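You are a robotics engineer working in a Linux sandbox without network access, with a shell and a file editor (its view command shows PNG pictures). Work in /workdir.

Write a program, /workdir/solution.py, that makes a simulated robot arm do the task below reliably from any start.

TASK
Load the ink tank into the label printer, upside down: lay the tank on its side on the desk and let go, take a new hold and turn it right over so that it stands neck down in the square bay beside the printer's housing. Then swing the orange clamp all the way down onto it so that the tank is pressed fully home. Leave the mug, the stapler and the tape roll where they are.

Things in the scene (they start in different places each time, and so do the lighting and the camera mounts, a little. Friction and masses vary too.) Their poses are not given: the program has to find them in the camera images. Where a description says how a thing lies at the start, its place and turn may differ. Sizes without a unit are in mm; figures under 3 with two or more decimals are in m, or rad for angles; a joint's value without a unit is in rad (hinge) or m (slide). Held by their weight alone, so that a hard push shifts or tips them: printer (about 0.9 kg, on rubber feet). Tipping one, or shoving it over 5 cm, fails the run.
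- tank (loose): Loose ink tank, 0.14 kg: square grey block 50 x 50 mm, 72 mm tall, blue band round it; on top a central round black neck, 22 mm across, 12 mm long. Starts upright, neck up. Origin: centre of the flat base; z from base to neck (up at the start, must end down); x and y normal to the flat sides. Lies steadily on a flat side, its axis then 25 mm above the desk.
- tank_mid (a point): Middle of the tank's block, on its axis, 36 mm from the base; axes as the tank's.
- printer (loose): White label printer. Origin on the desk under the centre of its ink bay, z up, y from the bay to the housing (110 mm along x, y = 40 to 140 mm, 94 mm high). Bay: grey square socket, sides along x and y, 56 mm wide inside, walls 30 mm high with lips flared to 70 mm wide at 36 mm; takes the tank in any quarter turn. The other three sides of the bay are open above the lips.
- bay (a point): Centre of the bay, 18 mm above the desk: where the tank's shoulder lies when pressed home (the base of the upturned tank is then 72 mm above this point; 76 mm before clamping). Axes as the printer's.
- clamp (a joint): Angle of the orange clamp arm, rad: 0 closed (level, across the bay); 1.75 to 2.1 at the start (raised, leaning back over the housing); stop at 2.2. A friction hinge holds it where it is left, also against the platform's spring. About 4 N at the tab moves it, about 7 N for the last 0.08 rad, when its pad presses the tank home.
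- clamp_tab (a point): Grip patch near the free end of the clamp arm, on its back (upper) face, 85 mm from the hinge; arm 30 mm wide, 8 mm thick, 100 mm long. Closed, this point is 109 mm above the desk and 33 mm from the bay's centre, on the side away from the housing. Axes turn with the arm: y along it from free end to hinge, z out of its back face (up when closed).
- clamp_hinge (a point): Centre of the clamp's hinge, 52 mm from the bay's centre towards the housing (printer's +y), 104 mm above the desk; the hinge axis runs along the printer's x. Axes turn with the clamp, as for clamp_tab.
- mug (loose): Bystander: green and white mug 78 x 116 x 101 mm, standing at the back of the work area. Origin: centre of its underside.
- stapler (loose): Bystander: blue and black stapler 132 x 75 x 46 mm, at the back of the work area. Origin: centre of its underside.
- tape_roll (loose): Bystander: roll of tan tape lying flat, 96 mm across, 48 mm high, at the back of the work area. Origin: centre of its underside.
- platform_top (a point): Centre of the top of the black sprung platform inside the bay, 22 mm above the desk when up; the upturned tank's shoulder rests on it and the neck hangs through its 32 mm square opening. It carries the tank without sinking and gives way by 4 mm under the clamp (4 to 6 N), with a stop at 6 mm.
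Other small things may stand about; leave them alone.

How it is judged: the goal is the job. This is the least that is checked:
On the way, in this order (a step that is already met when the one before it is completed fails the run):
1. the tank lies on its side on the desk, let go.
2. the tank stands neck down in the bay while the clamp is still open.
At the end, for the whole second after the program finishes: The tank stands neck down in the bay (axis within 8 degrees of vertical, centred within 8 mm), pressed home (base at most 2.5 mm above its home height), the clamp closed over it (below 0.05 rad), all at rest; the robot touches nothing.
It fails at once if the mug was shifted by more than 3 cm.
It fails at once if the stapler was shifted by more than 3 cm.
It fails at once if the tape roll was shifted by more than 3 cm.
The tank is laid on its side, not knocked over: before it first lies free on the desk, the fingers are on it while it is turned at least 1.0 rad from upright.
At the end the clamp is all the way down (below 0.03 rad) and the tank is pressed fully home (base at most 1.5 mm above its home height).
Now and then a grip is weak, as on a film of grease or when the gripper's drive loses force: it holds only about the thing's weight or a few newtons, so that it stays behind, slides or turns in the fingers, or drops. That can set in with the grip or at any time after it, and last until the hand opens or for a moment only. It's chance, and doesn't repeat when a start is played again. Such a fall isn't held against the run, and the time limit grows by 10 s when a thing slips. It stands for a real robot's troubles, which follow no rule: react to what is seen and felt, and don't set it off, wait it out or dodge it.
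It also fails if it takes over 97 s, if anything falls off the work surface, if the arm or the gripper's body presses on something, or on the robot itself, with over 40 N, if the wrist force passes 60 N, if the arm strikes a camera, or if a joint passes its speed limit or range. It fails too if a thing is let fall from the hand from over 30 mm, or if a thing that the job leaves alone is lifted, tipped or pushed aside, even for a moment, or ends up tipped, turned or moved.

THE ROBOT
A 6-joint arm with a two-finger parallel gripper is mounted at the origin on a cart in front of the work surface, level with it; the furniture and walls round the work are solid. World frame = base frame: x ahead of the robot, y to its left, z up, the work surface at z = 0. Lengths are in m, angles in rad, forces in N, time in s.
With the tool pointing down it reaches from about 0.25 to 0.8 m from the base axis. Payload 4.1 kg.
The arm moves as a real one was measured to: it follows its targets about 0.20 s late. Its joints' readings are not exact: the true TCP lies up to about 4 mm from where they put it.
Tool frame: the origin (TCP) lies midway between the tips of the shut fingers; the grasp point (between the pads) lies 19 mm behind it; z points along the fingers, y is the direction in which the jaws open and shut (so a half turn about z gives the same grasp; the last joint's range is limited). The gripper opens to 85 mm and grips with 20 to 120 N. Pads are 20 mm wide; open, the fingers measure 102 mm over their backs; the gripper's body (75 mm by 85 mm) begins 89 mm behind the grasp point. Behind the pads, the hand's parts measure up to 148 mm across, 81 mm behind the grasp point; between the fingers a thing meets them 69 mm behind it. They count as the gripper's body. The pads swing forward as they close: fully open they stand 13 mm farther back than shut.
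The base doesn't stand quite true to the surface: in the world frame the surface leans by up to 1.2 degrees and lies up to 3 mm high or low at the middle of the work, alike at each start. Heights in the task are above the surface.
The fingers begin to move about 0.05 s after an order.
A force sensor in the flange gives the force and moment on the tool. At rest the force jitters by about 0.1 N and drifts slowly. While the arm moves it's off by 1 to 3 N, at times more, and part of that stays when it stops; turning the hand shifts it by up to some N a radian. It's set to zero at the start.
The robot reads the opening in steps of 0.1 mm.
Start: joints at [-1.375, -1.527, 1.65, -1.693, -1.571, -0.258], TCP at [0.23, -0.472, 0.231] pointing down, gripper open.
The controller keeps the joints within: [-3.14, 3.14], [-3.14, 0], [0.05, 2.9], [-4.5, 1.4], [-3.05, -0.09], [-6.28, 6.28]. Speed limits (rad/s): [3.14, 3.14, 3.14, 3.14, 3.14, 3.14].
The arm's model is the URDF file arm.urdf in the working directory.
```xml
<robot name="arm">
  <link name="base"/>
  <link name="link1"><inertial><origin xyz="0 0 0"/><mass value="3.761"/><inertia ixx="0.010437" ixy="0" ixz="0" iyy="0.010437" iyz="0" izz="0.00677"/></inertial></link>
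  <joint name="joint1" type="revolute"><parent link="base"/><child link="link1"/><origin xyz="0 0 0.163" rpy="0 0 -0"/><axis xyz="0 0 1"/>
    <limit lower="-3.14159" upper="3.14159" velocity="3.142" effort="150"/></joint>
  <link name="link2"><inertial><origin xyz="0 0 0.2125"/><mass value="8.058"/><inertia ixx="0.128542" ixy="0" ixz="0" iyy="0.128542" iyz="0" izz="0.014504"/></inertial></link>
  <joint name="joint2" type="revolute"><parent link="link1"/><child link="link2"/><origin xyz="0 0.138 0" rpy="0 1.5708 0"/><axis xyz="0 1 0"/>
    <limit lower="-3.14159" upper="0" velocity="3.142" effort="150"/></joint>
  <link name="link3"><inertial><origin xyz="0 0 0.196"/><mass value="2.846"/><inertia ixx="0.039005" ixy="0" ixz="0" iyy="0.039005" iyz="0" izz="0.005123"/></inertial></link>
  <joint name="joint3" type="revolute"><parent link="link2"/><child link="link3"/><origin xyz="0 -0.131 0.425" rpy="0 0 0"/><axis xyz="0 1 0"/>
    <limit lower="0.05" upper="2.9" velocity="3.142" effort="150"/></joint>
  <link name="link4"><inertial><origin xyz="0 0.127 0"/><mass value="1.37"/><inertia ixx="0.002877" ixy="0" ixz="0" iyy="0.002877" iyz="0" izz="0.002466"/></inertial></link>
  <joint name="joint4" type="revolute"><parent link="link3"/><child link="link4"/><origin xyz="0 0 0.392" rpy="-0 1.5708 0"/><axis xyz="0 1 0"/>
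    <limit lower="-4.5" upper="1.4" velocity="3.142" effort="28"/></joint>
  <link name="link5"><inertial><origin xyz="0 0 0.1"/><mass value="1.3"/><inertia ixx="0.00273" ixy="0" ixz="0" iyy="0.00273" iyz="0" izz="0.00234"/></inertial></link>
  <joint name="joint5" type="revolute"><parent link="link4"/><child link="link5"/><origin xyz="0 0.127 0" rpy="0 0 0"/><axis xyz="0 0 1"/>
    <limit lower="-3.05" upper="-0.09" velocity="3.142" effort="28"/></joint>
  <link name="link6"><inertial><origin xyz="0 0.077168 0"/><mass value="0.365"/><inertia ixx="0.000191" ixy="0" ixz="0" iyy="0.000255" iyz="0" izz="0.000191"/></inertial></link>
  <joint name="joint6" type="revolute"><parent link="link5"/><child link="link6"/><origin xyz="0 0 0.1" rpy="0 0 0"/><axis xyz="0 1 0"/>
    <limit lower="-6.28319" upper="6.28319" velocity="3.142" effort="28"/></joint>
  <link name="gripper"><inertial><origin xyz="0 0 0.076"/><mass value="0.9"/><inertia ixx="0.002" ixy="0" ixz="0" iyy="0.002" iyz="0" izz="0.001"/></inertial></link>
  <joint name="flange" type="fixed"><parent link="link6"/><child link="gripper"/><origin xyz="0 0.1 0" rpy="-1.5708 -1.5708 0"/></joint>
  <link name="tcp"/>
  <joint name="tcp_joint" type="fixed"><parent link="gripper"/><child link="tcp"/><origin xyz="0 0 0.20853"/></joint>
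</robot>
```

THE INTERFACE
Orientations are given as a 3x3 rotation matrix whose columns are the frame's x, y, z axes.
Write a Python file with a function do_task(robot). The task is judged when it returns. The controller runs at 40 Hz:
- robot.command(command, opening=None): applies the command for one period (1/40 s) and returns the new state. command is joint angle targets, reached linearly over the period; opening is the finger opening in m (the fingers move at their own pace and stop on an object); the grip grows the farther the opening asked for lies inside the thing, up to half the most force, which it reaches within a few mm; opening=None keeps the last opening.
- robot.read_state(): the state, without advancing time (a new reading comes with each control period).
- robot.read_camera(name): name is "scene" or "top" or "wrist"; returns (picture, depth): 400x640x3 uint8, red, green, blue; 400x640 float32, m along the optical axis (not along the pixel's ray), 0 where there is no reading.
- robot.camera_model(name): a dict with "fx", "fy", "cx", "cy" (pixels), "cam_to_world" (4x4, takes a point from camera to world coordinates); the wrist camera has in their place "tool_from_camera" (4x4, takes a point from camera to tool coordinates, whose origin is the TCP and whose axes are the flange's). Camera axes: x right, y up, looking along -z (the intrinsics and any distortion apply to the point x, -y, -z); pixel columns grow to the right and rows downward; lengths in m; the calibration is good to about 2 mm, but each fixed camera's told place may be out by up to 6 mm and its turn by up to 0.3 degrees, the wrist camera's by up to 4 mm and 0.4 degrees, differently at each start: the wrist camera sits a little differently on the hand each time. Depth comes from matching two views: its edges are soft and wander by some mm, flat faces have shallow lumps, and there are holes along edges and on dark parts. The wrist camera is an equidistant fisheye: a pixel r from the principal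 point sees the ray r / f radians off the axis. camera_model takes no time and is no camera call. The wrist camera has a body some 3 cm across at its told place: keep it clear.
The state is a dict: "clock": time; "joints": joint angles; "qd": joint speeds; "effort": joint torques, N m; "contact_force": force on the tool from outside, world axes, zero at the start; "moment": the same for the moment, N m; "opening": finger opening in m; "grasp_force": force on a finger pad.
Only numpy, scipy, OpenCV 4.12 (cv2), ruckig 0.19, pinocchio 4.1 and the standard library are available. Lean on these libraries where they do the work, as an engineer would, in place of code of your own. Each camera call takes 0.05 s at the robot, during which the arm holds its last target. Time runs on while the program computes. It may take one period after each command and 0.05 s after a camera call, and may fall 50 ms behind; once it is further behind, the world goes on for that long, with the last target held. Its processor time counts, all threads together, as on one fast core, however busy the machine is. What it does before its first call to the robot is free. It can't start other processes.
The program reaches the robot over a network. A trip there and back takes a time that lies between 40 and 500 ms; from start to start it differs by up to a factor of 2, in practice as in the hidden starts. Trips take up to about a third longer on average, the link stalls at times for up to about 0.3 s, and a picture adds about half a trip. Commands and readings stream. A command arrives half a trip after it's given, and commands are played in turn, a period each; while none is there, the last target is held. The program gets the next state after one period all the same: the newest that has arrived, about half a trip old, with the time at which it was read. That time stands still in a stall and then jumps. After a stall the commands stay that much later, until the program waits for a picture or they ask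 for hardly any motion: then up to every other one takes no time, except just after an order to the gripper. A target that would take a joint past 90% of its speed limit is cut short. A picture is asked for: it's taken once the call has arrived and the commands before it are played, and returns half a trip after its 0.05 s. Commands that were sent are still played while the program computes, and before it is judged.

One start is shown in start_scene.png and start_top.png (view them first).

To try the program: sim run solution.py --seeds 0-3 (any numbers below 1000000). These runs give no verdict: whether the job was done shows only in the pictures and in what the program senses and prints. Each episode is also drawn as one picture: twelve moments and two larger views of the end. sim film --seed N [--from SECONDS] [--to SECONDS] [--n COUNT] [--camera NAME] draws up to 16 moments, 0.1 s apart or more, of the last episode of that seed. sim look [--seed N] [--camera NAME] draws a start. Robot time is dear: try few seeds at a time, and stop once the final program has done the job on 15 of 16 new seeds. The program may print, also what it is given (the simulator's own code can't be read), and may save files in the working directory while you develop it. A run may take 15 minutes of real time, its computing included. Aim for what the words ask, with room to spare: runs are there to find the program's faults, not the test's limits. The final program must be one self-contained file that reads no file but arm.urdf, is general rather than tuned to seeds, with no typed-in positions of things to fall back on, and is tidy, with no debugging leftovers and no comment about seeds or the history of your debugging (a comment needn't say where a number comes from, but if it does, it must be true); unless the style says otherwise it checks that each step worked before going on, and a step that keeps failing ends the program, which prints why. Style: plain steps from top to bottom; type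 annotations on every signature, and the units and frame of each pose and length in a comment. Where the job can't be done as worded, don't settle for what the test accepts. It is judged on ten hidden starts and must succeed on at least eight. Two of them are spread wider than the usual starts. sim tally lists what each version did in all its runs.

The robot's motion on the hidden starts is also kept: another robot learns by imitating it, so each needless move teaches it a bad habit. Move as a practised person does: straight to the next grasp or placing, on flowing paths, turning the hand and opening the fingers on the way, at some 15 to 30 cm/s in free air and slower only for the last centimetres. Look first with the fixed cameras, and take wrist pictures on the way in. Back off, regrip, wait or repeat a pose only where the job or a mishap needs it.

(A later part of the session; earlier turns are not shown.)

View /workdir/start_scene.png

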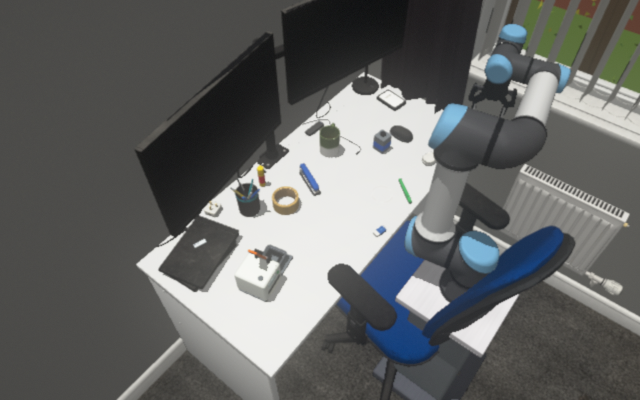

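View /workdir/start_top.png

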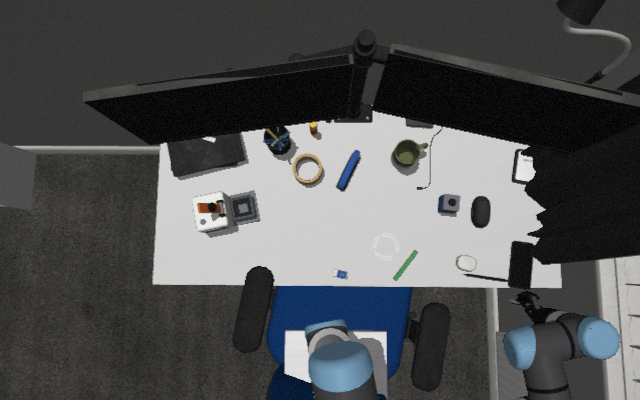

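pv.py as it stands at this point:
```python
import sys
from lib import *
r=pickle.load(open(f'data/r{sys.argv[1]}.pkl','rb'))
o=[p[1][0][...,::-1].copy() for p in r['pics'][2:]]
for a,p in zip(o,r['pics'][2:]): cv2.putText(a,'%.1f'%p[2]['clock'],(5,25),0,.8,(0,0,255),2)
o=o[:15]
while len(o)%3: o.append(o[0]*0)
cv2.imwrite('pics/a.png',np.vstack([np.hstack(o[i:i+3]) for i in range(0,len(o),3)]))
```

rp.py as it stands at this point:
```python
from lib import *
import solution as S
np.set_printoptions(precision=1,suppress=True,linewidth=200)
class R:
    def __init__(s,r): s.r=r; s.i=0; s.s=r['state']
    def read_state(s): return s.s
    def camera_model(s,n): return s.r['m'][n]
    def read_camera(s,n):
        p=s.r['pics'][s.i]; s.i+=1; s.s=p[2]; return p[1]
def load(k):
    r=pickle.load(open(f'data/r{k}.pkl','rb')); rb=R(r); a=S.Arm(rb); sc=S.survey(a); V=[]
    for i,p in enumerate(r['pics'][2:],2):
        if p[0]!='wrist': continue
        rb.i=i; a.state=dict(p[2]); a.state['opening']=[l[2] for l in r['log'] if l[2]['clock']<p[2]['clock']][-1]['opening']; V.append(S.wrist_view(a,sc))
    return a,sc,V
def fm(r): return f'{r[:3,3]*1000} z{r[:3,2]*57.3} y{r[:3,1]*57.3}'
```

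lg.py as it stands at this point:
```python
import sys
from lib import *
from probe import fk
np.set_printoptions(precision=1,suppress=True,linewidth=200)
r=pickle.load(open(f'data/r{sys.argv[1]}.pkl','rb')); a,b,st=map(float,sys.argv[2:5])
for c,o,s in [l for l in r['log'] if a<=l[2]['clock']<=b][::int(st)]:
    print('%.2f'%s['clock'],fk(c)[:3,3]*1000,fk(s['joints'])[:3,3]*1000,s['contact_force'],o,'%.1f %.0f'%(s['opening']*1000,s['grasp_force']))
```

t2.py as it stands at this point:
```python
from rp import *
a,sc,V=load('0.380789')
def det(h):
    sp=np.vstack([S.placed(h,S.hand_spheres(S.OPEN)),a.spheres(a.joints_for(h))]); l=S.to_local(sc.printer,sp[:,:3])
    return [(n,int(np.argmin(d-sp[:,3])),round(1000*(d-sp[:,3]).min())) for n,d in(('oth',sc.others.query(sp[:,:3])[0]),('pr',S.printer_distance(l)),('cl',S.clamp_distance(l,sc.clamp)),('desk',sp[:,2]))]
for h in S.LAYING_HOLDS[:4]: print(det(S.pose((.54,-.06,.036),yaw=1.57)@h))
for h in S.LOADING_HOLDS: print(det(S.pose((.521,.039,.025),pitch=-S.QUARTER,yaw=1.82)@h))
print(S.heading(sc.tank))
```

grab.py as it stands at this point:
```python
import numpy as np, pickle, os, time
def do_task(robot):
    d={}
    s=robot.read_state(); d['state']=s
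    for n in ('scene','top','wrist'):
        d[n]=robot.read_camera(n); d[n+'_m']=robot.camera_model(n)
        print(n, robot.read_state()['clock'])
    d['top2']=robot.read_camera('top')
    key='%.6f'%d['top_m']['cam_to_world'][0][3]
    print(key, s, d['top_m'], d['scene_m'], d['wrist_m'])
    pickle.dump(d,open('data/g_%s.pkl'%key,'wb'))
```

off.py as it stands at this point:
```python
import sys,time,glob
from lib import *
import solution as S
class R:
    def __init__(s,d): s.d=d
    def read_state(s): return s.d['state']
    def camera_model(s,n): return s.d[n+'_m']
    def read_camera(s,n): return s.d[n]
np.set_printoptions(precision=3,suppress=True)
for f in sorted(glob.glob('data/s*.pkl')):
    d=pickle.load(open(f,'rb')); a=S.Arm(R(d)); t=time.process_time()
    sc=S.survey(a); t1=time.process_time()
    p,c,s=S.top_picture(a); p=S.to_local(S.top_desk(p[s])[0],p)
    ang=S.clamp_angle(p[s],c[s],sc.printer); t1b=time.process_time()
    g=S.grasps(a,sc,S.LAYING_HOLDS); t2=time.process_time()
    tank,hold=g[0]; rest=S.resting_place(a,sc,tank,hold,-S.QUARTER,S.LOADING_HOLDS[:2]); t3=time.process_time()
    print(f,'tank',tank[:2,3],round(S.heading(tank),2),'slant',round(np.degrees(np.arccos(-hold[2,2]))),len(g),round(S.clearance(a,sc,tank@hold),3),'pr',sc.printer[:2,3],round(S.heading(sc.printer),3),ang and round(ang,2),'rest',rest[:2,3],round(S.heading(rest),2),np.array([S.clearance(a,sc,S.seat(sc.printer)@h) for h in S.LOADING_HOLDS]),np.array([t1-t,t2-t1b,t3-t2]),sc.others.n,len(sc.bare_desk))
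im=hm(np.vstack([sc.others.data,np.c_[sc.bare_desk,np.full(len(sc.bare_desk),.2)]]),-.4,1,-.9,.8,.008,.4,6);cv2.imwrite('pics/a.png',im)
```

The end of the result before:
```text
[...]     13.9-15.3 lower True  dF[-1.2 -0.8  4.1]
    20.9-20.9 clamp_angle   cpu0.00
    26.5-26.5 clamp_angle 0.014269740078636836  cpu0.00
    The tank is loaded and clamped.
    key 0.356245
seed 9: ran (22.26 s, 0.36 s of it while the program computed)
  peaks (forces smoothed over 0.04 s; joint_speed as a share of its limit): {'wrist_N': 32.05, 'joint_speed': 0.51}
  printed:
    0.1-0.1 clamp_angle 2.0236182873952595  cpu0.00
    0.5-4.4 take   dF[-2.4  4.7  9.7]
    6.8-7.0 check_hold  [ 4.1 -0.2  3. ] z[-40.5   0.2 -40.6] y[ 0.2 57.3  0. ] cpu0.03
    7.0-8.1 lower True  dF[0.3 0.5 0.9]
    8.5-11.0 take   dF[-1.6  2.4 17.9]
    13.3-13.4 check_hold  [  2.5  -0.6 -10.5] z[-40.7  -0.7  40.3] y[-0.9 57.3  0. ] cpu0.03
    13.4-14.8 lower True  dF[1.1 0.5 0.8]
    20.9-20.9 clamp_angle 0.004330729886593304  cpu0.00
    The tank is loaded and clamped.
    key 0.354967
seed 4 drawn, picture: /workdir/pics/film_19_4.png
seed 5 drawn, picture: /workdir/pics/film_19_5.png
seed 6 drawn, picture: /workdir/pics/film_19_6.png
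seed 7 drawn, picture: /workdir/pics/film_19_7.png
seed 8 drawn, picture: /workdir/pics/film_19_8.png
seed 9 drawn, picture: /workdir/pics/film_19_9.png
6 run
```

```bash
cd /workdir; export OMP_NUM_THREADS=1; python3 pv.py 0.356245; cat > t3.py <<'E'
from rp import *
import glob
for f in glob.glob('data/r*.pkl'):
    a,sc,V=load(f[6:-4]); v=V[-1]; sc.tank=S.seat(sc.printer); p=S.locate_printer(sc,v); l=S.to_local(p,v.points)
    k=(abs(l[:,0])<.016)&(l[:,1]<.03)&(l[:,1]>-.05)&(l[:,2]>.1)
    tab=k&(abs(l[:,0])<.006)&(abs(l[:,1]+.033)<.007)
    o=k&(v.colours[:,1]>70)
    print(f,k.sum(),S.is_orange(v.colours[k]).sum(),np.median(v.colours[o],0),tab.sum(),np.median(l[tab,2])*1000)
E
python3 t3.py
```

View /workdir/pics/a.png

```text
data/r0.382279.pkl 500 312 [ 14. 255. 123.] 64 109.41201723028126
data/r0.381007.pkl 518 311 [ 15. 255. 183.] 55 109.35396388010328
data/r0.382114.pkl 506 309 [ 14. 255.  95.] 71 109.48421695196842
data/r0.367022.pkl 504 335 [ 15. 255. 203.] 60 109.5317249322797
data/r0.380789.pkl 541 335 [ 13. 230. 141.] 68 109.2319413509793
data/r0.354967.pkl 529 299 [ 13. 193. 175.] 72 109.44970257528982
data/r0.356245.pkl 501 324 [ 14. 255. 184.] 62 109.45327757450946
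data/r0.382984.pkl 508 301 [ 12. 210. 123.] 64 109.23071563823203
data/r0.365141.pkl 503 317 [ 14. 255. 142.] 60 109.17130876993834
data/r0.357362.pkl 495 308 [ 14. 255. 181.] 68 109.46095005147501
```

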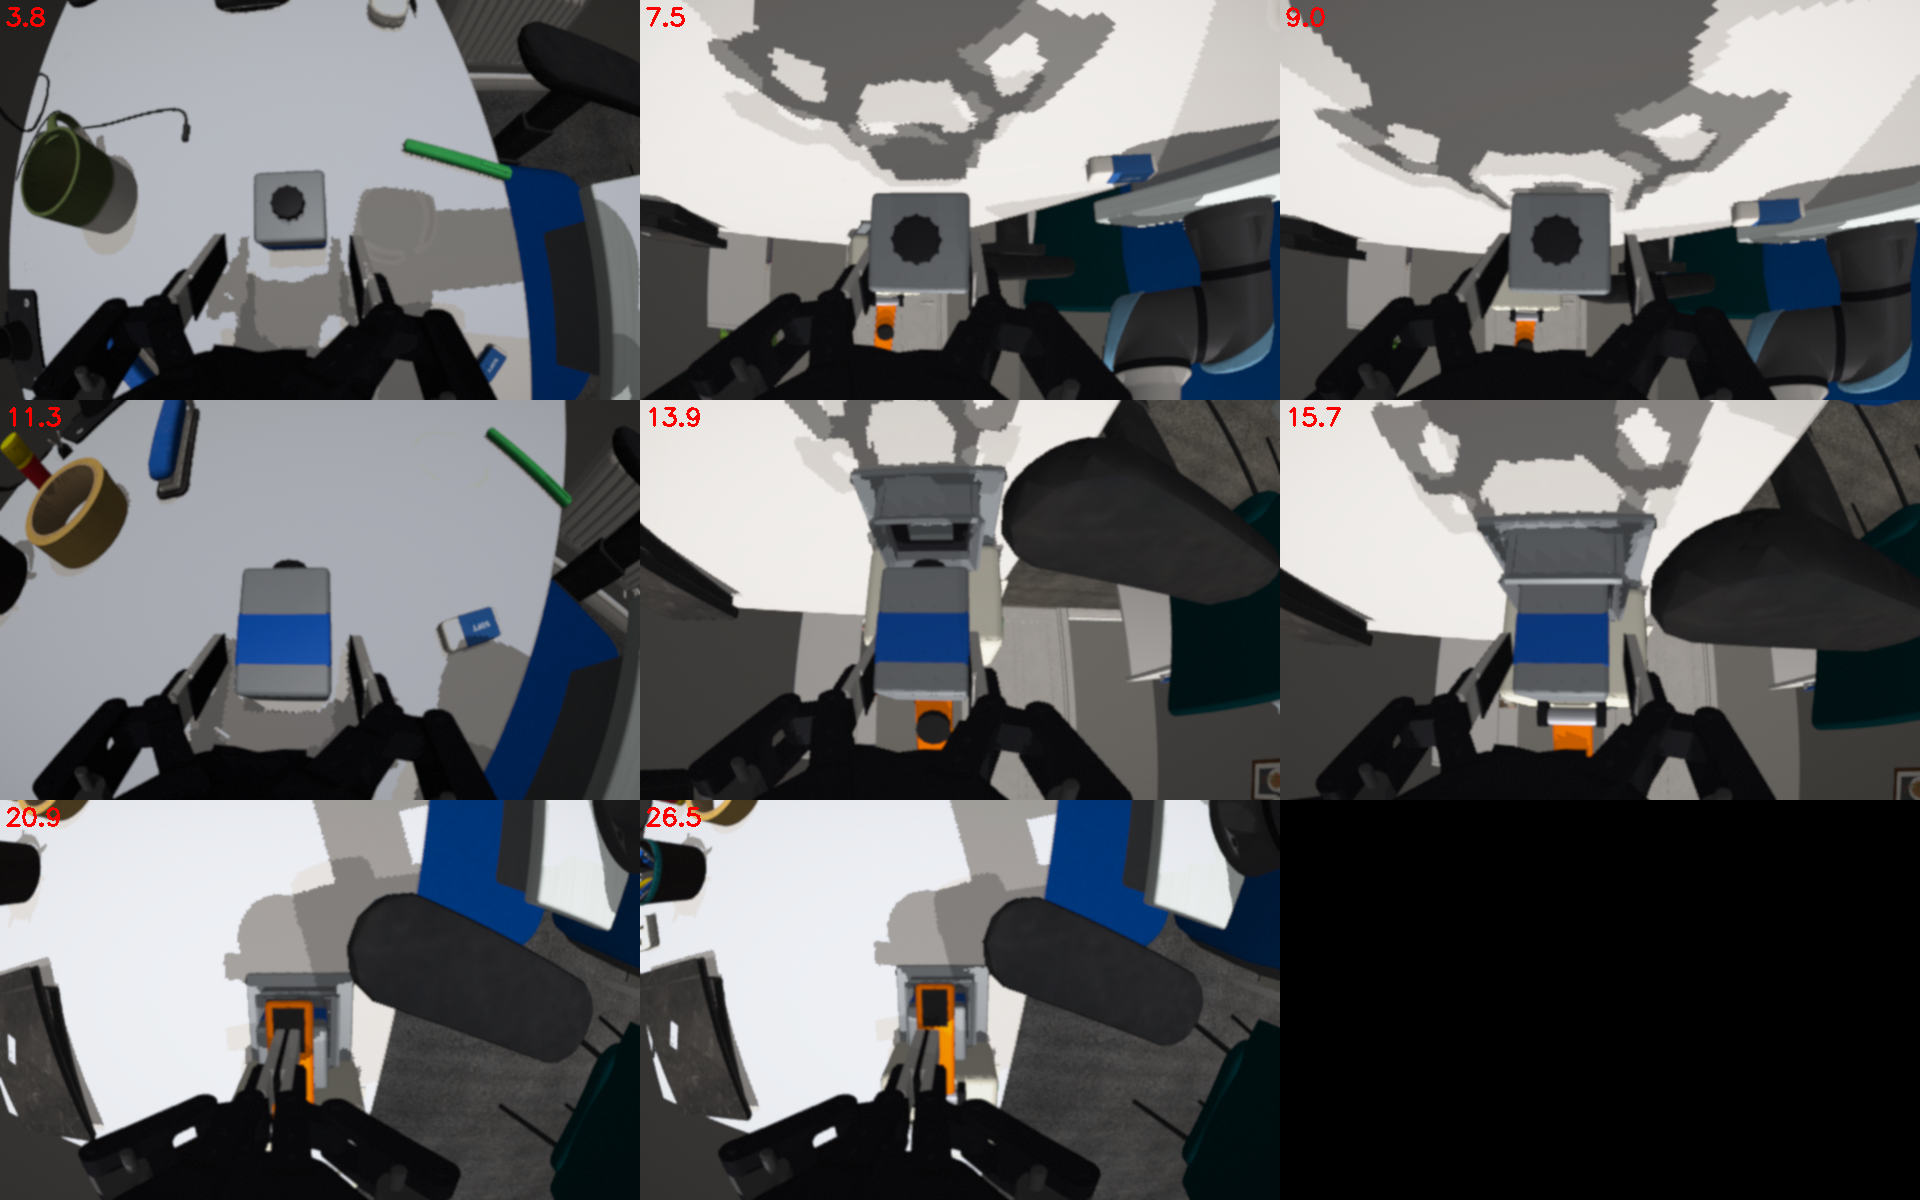

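```bash
cd /workdir; export OMP_NUM_THREADS=1; python3 lg.py 0.356245 19.9 21.2 1; cat > t2.py <<'E'
from rp import *
a,sc,V=load('0.356245')
def det(h):
    sp=np.vstack([S.placed(h,S.hand_spheres(S.OPEN)),a.spheres(a.joints_for(h))]); l=S.to_local(sc.printer,sp[:,:3])
    return [(n,int(np.argmin(d-sp[:,3])),round(1000*(d-sp[:,3]).min())) for n,d in(('oth',sc.others.query(sp[:,:3])[0]),('pr',S.printer_distance(l)),('cl',S.clamp_distance(l,sc.clamp)),('desk',sp[:,2]))]
print(fm(sc.printer),fm(sc.tank))
for h in S.LOADING_HOLDS: print(det(S.seat(sc.printer)@h))
for t,h in S.grasps(a,sc,S.LAYING_HOLDS): print(round(S.heading(t),2),round(np.degrees(np.arccos(-h[2,2]))),det(t@h),S.approach_clearance(a,sc,t@h),S.resting_place(a,sc,t,h,-S.QUARTER,S.LOADING_HOLDS[:2]) is not None)
E
python3 t2.py
cat > grab.py <<'E'
import pickle
def do_task(robot):
    d={'state':robot.read_state()}
    for n in ('top','wrist'):
        d[n]=robot.read_camera(n); d[n+'_m']=robot.camera_model(n)
    key='%.6f'%d['top_m']['cam_to_world'][0][3]
    print('KEY',key)
    pickle.dump(d,open('data/g_%s.pkl'%key,'wb'))
E
sim run grab.py --seeds 10-49 > g.txt; i=10; for k in $(grep KEY g.txt | awk '{print $2}'); do mv data/g_$k.pkl data/s$i.pkl; i=$((i+1)); done; python3 off.py
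```

```text
19.90 [379.6 299.5 101.9] [379.6 300.5 105.5] [-3.9  6.3  5.6] 0.0 -0.0 3
19.93 [379.6 299.5 101.8] [379.6 300.5 105.3] [-3.8  6.2  5.7] 0.0 -0.0 3
19.94 [379.6 299.5 101.6] [379.6 300.4 105.1] [-3.9  6.3  5.4] 0.0 -0.0 3
19.98 [379.6 299.5 101.5] [379.6 300.4 104.8] [-3.8  6.2  5.4] 0.0 -0.0 3
20.00 [379.6 299.5 101.3] [379.6 300.4 104.6] [-4.1  6.4  5.4] 0.0 -0.0 3
20.02 [379.6 299.5 101.2] [379.6 300.4 104.4] [-3.9  6.2  5.4] 0.0 -0.0 3
20.04 [379.6 299.5 101. ] [379.6 300.4 104.3] [-4.   6.6  5.4] 0.0 -0.0 3
20.07 [379.6 299.4 100.9] [379.6 300.3 104.1] [-4.1  6.6  5.9] 0.0 -0.0 3
20.10 [379.6 299.4 100.8] [379.6 300.3 103.8] [-4.1  6.4  5.8] 0.0 -0.0 3
20.12 [379.6 299.4 100.6] [379.6 300.3 103.7] [-4.1  6.6  6.1] 0.0 -0.0 3
20.15 [379.6 299.4 100.5] [379.6 300.3 103.4] [-4.   6.5  5.8] 0.0 -0.0 3
20.17 [379.6 299.4 100.3] [379.6 300.3 103.3] [-4.1  6.5  5.6] 0.0 -0.0 3
20.19 [379.6 299.4 100.2] [379.6 300.3 103.1] [-3.9  6.3  6.1] 0.0 -0.0 3
20.22 [379.6 299.4 100. ] [379.6 300.3 102.9] [-4.1  6.8  6.2] 0.0 -0.0 3
20.24 [379.7 299.4  99.9] [379.6 300.2 102.8] [-4.1  6.4  6.7] 0.0 0.0 3
20.27 [379.7 299.3  99.7] [379.6 300.2 102.6] [-4.5  6.2  9.9] 0.0 0.0 5
20.29 [379.7 299.3  99.6] [379.7 300.2 102.6] [-5.5  5.8 13. ] 0.0 0.0 6
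20.32 [379.7 299.3  99.5] [379.8 300.2 102.5] [-6.7  5.  15.2] 0.0 0.0 7
20.35 [379.7 299.8 101. ] [379.8 300.2 102.5] [-7.7  4.4 17.9] 0.0 0.0 9
20.38 [379.8 300.2 102.5] [379.9 300.3 102.4] [-8.4  3.9 20.5] 0.0 0.0 10
20.39 [379.8 300.2 102.5] [379.9 300.3 102.4] [-9.   3.5 21.5] 0.0 0.0 11
20.43 [379.8 300.2 102.6] [380.  300.3 102.4] [-10.    3.1  24.4] 0.0 0.0 12
20.44 [379.8 300.3 102.8] [380.  300.3 102.3] [-10.8   3.2  25.6] 0.0 0.0 13
20.47 [379.8 300.3 103.2] [380.  300.3 102.3] [-11.2   2.7  27.4] 0.0 0.0 14
20.49 [379.7 300.3 103.9] [380.1 300.3 102.3] [-12.1   2.4  30. ] 0.0 0.0 15
20.52 [379.7 300.3 104.9] [380.1 300.3 102.2] [-12.5   1.5  31.8] 0.0 0.0 16
20.54 [379.7 300.3 106.1] [380.2 300.3 102.2] [-13.2   1.5  34. ] 0.0 0.0 17
20.57 [379.7 300.3 107.7] [380.2 300.3 102.1] [-14.2   1.2  36. ] 0.0 0.0 18
20.60 [380.  300.3 104.9] [380.2 300.3 102.1] [-14.5   0.8  37. ] 0.0 0.0 18
20.62 [380.2 300.3 102.1] [380.2 300.3 102.2] [-13.9   0.9  35. ] 0.0 0.0 17
20.93 [380.2 300.3 102.2] [380.  300.3 103.7] [-1.5  2.   0.2] 0.0 0.0 0
20.96 [380.2 300.3 102.3] [380.  300.2 103.4] [-1.3  1.8  0.2] 0.0 0.0 0
20.98 [380.2 300.3 102.7] [380.  300.2 103.1] [-1.6  1.3  0.1] 0.0 0.0 0
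21.00 [380.2 300.4 103.5] [380.1 300.2 103. ] [-1.8  1.7  0.1] 0.0 0.0 0
21.02 [380.3 300.5 104.8] [380.1 300.2 102.8] [-2.   1.6  1.2] 0.0 0.0 1
21.06 [380.3 300.7 106.7] [380.2 300.3 102.7] [-3.3  1.1  5.5] 0.0 0.0 3
21.07 [380.3 300.9 109.2] [380.2 300.3 102.7] [-3.9  0.7  6.2] 0.0 0.0 3
21.11 [380.4 301.2 112.3] [380.2 300.3 102.7] [-4.   0.2  6.9] 0.0 0.0 3
21.12 [380.4 301.5 116. ] [380.2 300.3 102.7] [-4.3  0.1  6.2] 0.0 0.0 3
21.15 [380.3 301.9 120.4] [380.2 300.3 102.8] [-3.5  0.5  3.6] 0.0 0.0 2
21.18 [380.2 302.2 125.4] [380.1 300.3 103. ] [-1.7  1.3 -0.5] 0.0 0.0 0
21.20 [380.  302.6 131. ] [380.1 300.3 103.2] [-1.5  1.8 -0.6] 0.0 0.0 0
[376.6 315.5   0. ] z[ 0.   0.  57.3] y[-9.3 56.5  0. ] [ 500.2 -165.8   36. ] z[ 0.   0.  57.3] y[-56.9   6.6   0. ]
[('oth', 7, 18), ('pr', 0, 17), ('cl', 1, 44), ('desk', 0, 53)]
[('oth', 7, 13), ('pr', 0, 18), ('cl', 0, 43), ('desk', 0, 54)]
[('oth', 5, 21), ('pr', 0, 17), ('cl', 1, 44), ('desk', 0, 53)]
[('oth', 7, 7), ('pr', 0, 18), ('cl', 1, 43), ('desk', 16, 53)]
1.46 30 [('oth', 1, 86), ('pr', 17, 282), ('cl', 17, 313), ('desk', 0, 24)] 0.018 True
3.03 45 [('oth', 7, 70), ('pr', 17, 228), ('cl', 17, 293), ('desk', 0, 24)] 0.018 True
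3.03 37 [('oth', 7, 78), ('pr', 17, 233), ('cl', 17, 292), ('desk', 0, 24)] 0.018 True
1.46 37 [('oth', 1, 86), ('pr', 33, 274), ('cl', 33, 298), ('desk', 0, 24)] 0.013431442694932537 True
3.03 30 [('oth', 5, 84), ('pr', 17, 237), ('cl', 17, 292), ('desk', 0, 24)] 0.018 True
-1.69 45 [('oth', 6, 68), ('pr', 17, 227), ('cl', 17, 293), ('desk', 0, 24)] 0.018 True
-1.69 37 [('oth', 4, 72), ('pr', 17, 230), ('cl', 17, 293), ('desk', 0, 24)] 0.018 True
-1.69 55 [('oth', 6, 61), ('pr', 17, 225), ('cl', 17, 294), ('desk', 0, 25)] 0.018 True
-1.69 30 [('oth', 4, 75), ('pr', 17, 233), ('cl', 17, 292), ('desk', 0, 24)] 0.018 True
data/s0.pkl tank [ 0.561 -0.242] 3.06 slant 45 9 0.018 pr [0.532 0.102] -0.259 2.04 rest [ 0.503 -0.064] 2.1 [0.018 0.018 0.018 0.018] [0.183 0.027 0.003] 39549 113
data/s1.pkl tank [ 0.536 -0.056] 1.88 slant 45 10 0.018 pr [0.504 0.206] 0.255 1.84 rest [0.5   0.064] 2.22 [0.018 0.018 0.018 0.018] [0.181 0.031 0.061] 41093 112
data/s10.pkl tank [ 0.405 -0.268] 1.11 slant 30 10 0.018 pr [0.51  0.177] -0.147 1.95 rest [ 0.495 -0.02 ] 1.82 [0.018 0.018 0.018 0.018] [0.171 0.029 0.467] 41342 96
data/s11.pkl tank [ 0.529 -0.358] 1.98 slant 45 8 0.018 pr [0.39  0.261] -0.217 1.8 rest [ 0.463 -0.068] 1.75 [0.015 0.011 0.017 0.004] [0.179 0.03  0.008] 40503 165
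data/s12.pkl tank [ 0.557 -0.298] 1.97 slant 45 8 0.015 pr [0.393 0.233] -0.155 1.89 rest [ 0.464 -0.035] 1.81 [0.018 0.017 0.018 0.015] [0.171 0.029 0.004] 40038 200
data/s13.pkl tank [ 0.455 -0.138] 1.9 slant 45 14 0.018 pr [0.431 0.309] -0.113 1.8 rest [ 0.433 -0.011] 1.85 [0.018 0.018 0.018 0.018] [0.18  0.028 0.328] 38281 166
data/s14.pkl tank [ 0.485 -0.107] 1.5 slant 30 10 0.018 pr [0.6   0.216] 0.196 1.95 rest [ 0.516 -0.035] 1.77 [0.018 0.018 0.018 0.018] [0.178 0.03  0.203] 40088 145
data/s15.pkl tank [ 0.412 -0.234] 1.2 slant 30 10 0.018 pr [0.403 0.159] -0.2 2.0 rest [ 0.367 -0.08 ] 1.76 [0.018 0.018 0.018 0.018] [0.169 0.028 0.072] 39254 135
data/s16.pkl tank [ 0.577 -0.055] 2.99 slant 45 9 0.018 pr [0.472 0.047] -0.042 1.96 rest [ 0.464 -0.068] 2.31 [0.018 0.018 0.018 0.018] [0.178 0.03  0.004] 40089 112
data/s17.pkl tank [ 0.508 -0.275] 1.92 slant 45 10 0.018 pr [0.515 0.174] -0.069 1.9 rest [ 0.458 -0.092] 1.89 [0.018 0.018 0.018 0.018] [0.182 0.032 0.021] 39115 96
data/s18.pkl tank [ 0.488 -0.155] 1.84 slant 45 13 0.018 pr [0.47  0.238] -0.177 2.1 rest [ 0.472 -0.028] 1.79 [0.018 0.018 0.018 0.018] [0.173 0.03  0.199] 39451 144
data/s19.pkl tank [ 0.586 -0.174] 1.55 slant 37 11 0.018 pr [0.499 0.099] -0.225 1.93 rest [ 0.541 -0.065] 1.74 [0.018 0.018 0.018 0.018] [0.173 0.028 0.066] 40194 103
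data/s2.pkl tank [ 0.525 -0.249] 1.41 slant 37 8 0.018 pr [0.573 0.133] -0.192 1.97 rest [ 0.524 -0.063] 1.77 [0.018 0.018 0.018 0.018] [0.187 0.029 0.101] 40073 116
data/s20.pkl tank [ 0.53  -0.225] 2.19 slant 45 9 0.018 pr [0.401 0.213] 0.045 1.9 rest [0.458 0.005] 2.01 [0.018 0.018 0.018 0.018] [0.174 0.031 0.003] 39617 184
data/s21.pkl tank [ 0.578 -0.244] 1.7 slant 45 10 0.018 pr [0.447 0.213] -0.2 2.02 rest [ 0.508 -0.036] 1.76 [0.018 0.018 0.018 0.018] [0.172 0.025 0.031] 41817 171
data/s22.pkl tank [ 0.644 -0.109] 2.84 slant 45 4 0.008 pr [0.527 0.022] 0.096 1.92 rest [ 0.516 -0.117] 2.06 [0.018 0.018 0.018 0.018] [0.164 0.024 0.013] 40042 122
data/s23.pkl tank [ 0.484 -0.339] 1.48 slant 45 8 0.018 pr [0.576 0.162] -0.196 1.98 rest [ 0.529 -0.101] 1.77 [0.018 0.018 0.018 0.018] [0.184 0.03  0.1  ] 42097 151
data/s24.pkl tank [ 0.579 -0.227] 3.07 slant 45 5 0.018 pr [0.392 0.243] -0.006 1.97 rest [0.494 0.014] 2.35 [0.016 0.014 0.017 0.013] [0.184 0.027 0.003] 39760 200
data/s25.pkl tank [ 0.375 -0.242] 2.36 slant 37 11 0.018 pr [0.478 0.016] -0.054 1.84 rest [ 0.479 -0.121] 1.91 [0.018 0.018 0.018 0.018] [0.188 0.029 0.005] 40503 116
data/s26.pkl tank [ 0.561 -0.096] 1.63 slant 37 11 0.018 pr [0.419 0.173] 0.116 2.05 rest [0.495 0.037] 2.08 [0.018 0.018 0.018 0.018] [0.182 0.028 0.151] 40890 154
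data/s27.pkl tank [ 0.633 -0.345] 2.65 slant 45 4 0.013 pr [0.51  0.095] -0.078 2.11 rest [ 0.544 -0.127] 1.89 [0.018 0.018 0.018 0.018] [0.179 0.026 0.01 ] 40749 108
data/s28.pkl tank [ 0.498 -0.05 ] 1.83 slant 37 11 0.018 pr [0.451 0.293] -0.258 1.79 rest [0.473 0.124] 2.1 [0.018 0.018 0.018 0.018] [0.199 0.028 0.292] 40072 148
data/s29.pkl tank [ 0.594 -0.292] 2.62 slant 45 6 0.018 pr [0.499 0.104] -0.103 1.82 rest [ 0.498 -0.054] 1.86 [0.018 0.018 0.018 0.018] [0.194 0.026 0.004] 40152 88
data/s3.pkl tank [ 0.545 -0.265] 1.99 slant 45 8 0.018 pr [0.521 0.067] 0.083 1.82 rest [ 0.532 -0.104] 1.65 [0.018 0.018 0.018 0.018] [0.171 0.03  0.004] 38329 107
data/s30.pkl tank [ 0.488 -0.33 ] 2.67 slant 45 6 0.018 pr [0.588 0.076] 0.035 2.04 rest [ 0.525 -0.118] 2.0 [0.018 0.018 0.018 0.018] [0.165 0.031 0.003] 40937 133
data/s31.pkl tank [ 0.522 -0.218] 2.32 slant 45 9 0.018 pr [0.562 0.153] -0.018 1.99 rest [ 0.533 -0.033] 1.95 [0.018 0.018 0.018 0.018] [0.171 0.03  0.003] 40800 124
data/s32.pkl tank [ 0.567 -0.019] 2.14 slant 45 8 0.018 pr [0.424 0.241] -0.093 2.0 rest [0.528 0.029] 1.87 [0.018 0.018 0.018 0.018] [0.187 0.027 0.144] 41642 150
data/s33.pkl tank [ 0.559 -0.125] 1.62 slant 37 11 0.018 pr [0.557 0.175] -0.155 1.96 rest [ 0.521 -0.015] 1.81 [0.018 0.018 0.018 0.018] [0.166 0.029 0.106] 40273 121
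data/s34.pkl tank [ 0.463 -0.168] 1.68 slant 45 13 0.018 pr [0.43  0.151] 0.085 None rest [0.439 0.003] 2.05 [0.018 0.018 0.018 0.018] [0.177 0.029 0.091] 40320 148
data/s35.pkl tank [ 0.387 -0.174] 1.98 slant 45 16 0.018 pr [0.477 0.068] 0.211 1.86 rest [ 0.438 -0.066] 1.78 [0.018 0.018 0.018 0.018] [0.184 0.029 0.004] 41036 116
data/s36.pkl tank [ 0.605 -0.118] 1.62 slant 37 9 0.018 pr [0.432 0.129] -0.029 2.01 rest [0.516 0.006] 1.93 [0.018 0.018 0.018 0.018] [0.175 0.026 0.087] 40647 133
Traceback (most recent call last):
  File "/workdir/off.py", line 16, in <module>
    tank,hold=g[0]; rest=S.resting_place(a,sc,tank,hold,-S.QUARTER,S.LOADING_HOLDS[:2]); t3=time.process_time()
              ~^^^
IndexError: list index out of range
```

```bash
cd /workdir; export OMP_NUM_THREADS=1; cat > t4.py <<'E'
import sys
from rp import *
class G:
    def __init__(s,d): s.d=d
    def read_state(s): return s.d['state']
    def camera_model(s,n): return s.d[n+'_m']
    def read_camera(s,n): return s.d[n]
def det(h):
    q=a.joints_for(h)
    if q is None: return None
    sp=np.vstack([S.placed(h,S.hand_spheres(S.OPEN)),a.spheres(q)]); l=S.to_local(sc.printer,sp[:,:3]); n=len(S.hand_spheres(0))
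    own=S.cdist(sp[:n,:3],sp[n:n+15,:3])-sp[:n,3:]-sp[n:n+15,3]
    return [(n,int(np.argmin(d-sp[:,3])),round(1000*(d-sp[:,3]).min())) for n,d in(('oth',sc.others.query(sp[:,:3])[0]),('pr',S.printer_distance(l)),('cl',S.clamp_distance(l,sc.clamp)),('desk',sp[:,2]))],round(own.min()*1000),divmod(int(own.argmin()),15),q
ims=[]
for s in (10,37):
    d=pickle.load(open(f'data/s{s}.pkl','rb')); a=S.Arm(G(d)); sc=S.survey(a); print(s,fm(sc.tank),fm(sc.printer)); ims.append(d['top'][0][100:320,150:560,::-1])
    for k in range(4):
        t=sc.tank@S.pose(yaw=k*S.QUARTER)
        for i in (0,3):
            for b in(0,.07): print(round(S.heading(t),2),i,b,det(S.backed(t@S.LAYING_HOLDS[i],b)))
for s in (22,34): ims.append(pickle.load(open(f'data/s{s}.pkl','rb'))['top'][0][100:320,150:560,::-1])
cv2.imwrite('pics/a.png',cv2.resize(np.vstack([np.hstack(ims[:2]),np.hstack(ims[2:])]),None,fx=2,fy=2))
E
python3 t4.py
```

View /workdir/pics/a.png

```text
10 [ 404.5 -267.8   36. ] z[ 0.   0.  57.3] y[-51.3  25.4   0. ] [509.9 176.8   0. ] z[ 0.   0.  57.3] y[ 8.4 56.7  0. ]
1.11 0 0 ([('oth', 4, 40), ('pr', 33, 228), ('cl', 33, 251), ('desk', 0, 24)], 1, (16, 14), array([-0.4, -1.2,  2.1, -2.5, -2.4,  1.6]))
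1.11 0 0.07 ([('oth', 0, 60), ('pr', 36, 255), ('cl', 35, 240), ('desk', 0, 74)], -9, (16, 14), array([-0.3, -1.3,  2. , -2.2, -2.4,  1.8]))
1.11 3 0 ([('oth', 0, 49), ('pr', 33, 284), ('cl', 33, 305), ('desk', 0, 24)], 26, (16, 14), array([-0.5, -1.3,  2.2, -2.5, -2.1,  1.5]))
1.11 3 0.07 ([('oth', 0, 73), ('pr', 33, 320), ('cl', 33, 309), ('desk', 0, 84)], 21, (16, 14), array([-0.5, -1.4,  2.1, -2.2, -2.1,  1.6]))
2.68 0 0 ([('oth', 0, 19), ('pr', 33, 250), ('cl', 17, 336), ('desk', 0, 24)], 130, (15, 14), array([-1.2, -1.3,  2.7, -3.7, -1.1, -0.6]))
2.68 0 0.07 None
2.68 3 0 ([('oth', 0, 19), ('pr', 17, 288), ('cl', 17, 337), ('desk', 0, 24)], 117, (15, 14), array([-1. , -1.5,  2.6, -3.1, -1.3, -0.5]))
2.68 3 0.07 ([('oth', 0, 80), ('pr', 17, 283), ('cl', 17, 336), ('desk', 0, 84)], 119, (15, 14), array([-1.1, -1.8,  2.6, -2.8, -1.3, -0.6]))
-2.03 0 0 ([('oth', 1, 51), ('pr', 17, 276), ('cl', 17, 336), ('desk', 0, 24)], 131, (14, 14), array([-1.2, -1.2,  1.9, -1.7, -1. , -2.5]))
-2.03 0 0.07 ([('oth', 1, 72), ('pr', 17, 272), ('cl', 17, 337), ('desk', 0, 74)], 129, (14, 14), array([-1.3, -1.2,  1.8, -1.5, -1.1, -2.6]))
-2.03 3 0 ([('oth', 1, 51), ('pr', 17, 282), ('cl', 17, 336), ('desk', 0, 24)], 123, (14, 14), array([-1.1, -1.3,  2. , -1.9, -1.2, -2.3]))
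-2.03 3 0.07 ([('oth', 1, 89), ('pr', 17, 278), ('cl', 17, 336), ('desk', 0, 84)], 122, (14, 14), array([-1.2, -1.4,  1.9, -1.7, -1.2, -2.4]))
-0.46 0 0 ([('oth', 1, 19), ('pr', 18, 308), ('cl', 18, 342), ('desk', 0, 24)], 76, (16, 14), array([-0.7, -0.9,  1.4, -1.3, -1.8, -3.3]))
-0.46 0 0.07 ([('oth', 35, -8), ('pr', 19, 302), ('cl', 18, 340), ('desk', 0, 74)], 74, (16, 13), array([-0.7, -0.9,  1.1, -1.1, -1.8, -3.3]))
-0.46 3 0 ([('oth', 1, 18), ('pr', 17, 314), ('cl', 18, 347), ('desk', 0, 24)], 75, (16, 14), array([-0.8, -1.1,  1.6, -1.6, -1.7, -3.4]))
-0.46 3 0.07 ([('oth', 35, 69), ('pr', 17, 316), ('cl', 18, 347), ('desk', 0, 84)], 77, (16, 14), array([-0.7, -1.1,  1.4, -1.4, -1.7, -3.4]))
37 [133.7 272.6  36. ] z[ 0.   0.  57.3] y[-52.9 -21.9   0. ] [585.6 193.1   0. ] z[ 0.   0.  57.3] y[-7.4 56.8  0. ]
1.96 0 0 ([('oth', 0, -5), ('pr', 6, 330), ('cl', 4, 377), ('desk', 0, 24)], 14, (16, 14), array([ 1.2, -1.3,  2.1, -1.7, -2.1,  2.5]))
1.96 0 0.07 ([('oth', 0, 34), ('pr', 4, 352), ('cl', 0, 400), ('desk', 0, 74)], 22, (16, 14), array([ 1.2, -1.3,  2. , -1.5, -2.1,  2.6]))
1.96 3 0 ([('oth', 0, -5), ('pr', 6, 325), ('cl', 6, 372), ('desk', 0, 24)], 19, (16, 14), array([ 1.1, -1.5,  2.3, -2. , -2. ,  2.3]))
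1.96 3 0.07 ([('oth', 0, 29), ('pr', 4, 343), ('cl', 4, 392), ('desk', 0, 84)], 24, (16, 14), array([ 1.1, -1.6,  2.1, -1.7, -2. ,  2.4]))
-2.75 0 0 None
-2.75 0 0.07 None
-2.75 3 0 None
-2.75 3 0.07 ([('oth', 1, 35), ('pr', 1, 397), ('cl', 1, 428), ('desk', 0, 84)], 71, (15, 14), array([ 1.1, -2.3,  2.8, -2.5, -1.9,  0.6]))
-1.18 0 0 ([('oth', 7, -15), ('pr', 9, 295), ('cl', 9, 326), ('desk', 0, 24)], 29, (8, 0), array([-0.2, -2.1,  2.7, -1.7, -1. , -2.4]))
-1.18 0 0.07 ([('oth', 1, -4), ('pr', 9, 286), ('cl', 9, 313), ('desk', 0, 74)], -15, (8, 0), array([-0.4, -2.2,  2.6, -1.4, -1.1, -2.6]))
-1.18 3 0 ([('oth', 5, -12), ('pr', 9, 299), ('cl', 9, 332), ('desk', 0, 24)], 51, (8, 0), array([ 0. , -2.2,  2.7, -1.9, -1.1, -2. ]))
-1.18 3 0.07 ([('oth', 1, 3), ('pr', 9, 299), ('cl', 9, 325), ('desk', 0, 84)], 16, (8, 0), array([-0.1, -2.3,  2.6, -1.6, -1.1, -2.2]))
0.39 0 0 ([('oth', 6, -18), ('pr', 35, 186), ('cl', 35, 187), ('desk', 0, 24)], 104, (14, 14), array([ 0.5, -1.3,  2.1, -1.5, -1.5,  3.3]))
0.39 0 0.07 ([('oth', 0, -1), ('pr', 36, 193), ('cl', 35, 174), ('desk', 0, 74)], 103, (14, 14), array([ 0.5, -1.3,  1.9, -1.4, -1.5,  3.3]))
0.39 3 0 ([('oth', 4, -13), ('pr', 36, 258), ('cl', 35, 250), ('desk', 0, 24)], 102, (14, 14), array([ 0.6, -1.5,  2.2, -1.7, -1.5,  3.3]))
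0.39 3 0.07 ([('oth', 0, 3), ('pr', 14, 261), ('cl', 35, 253), ('desk', 0, 84)], 102, (14, 14), array([ 0.6, -1.5,  2.1, -1.6, -1.5,  3.3]))
```

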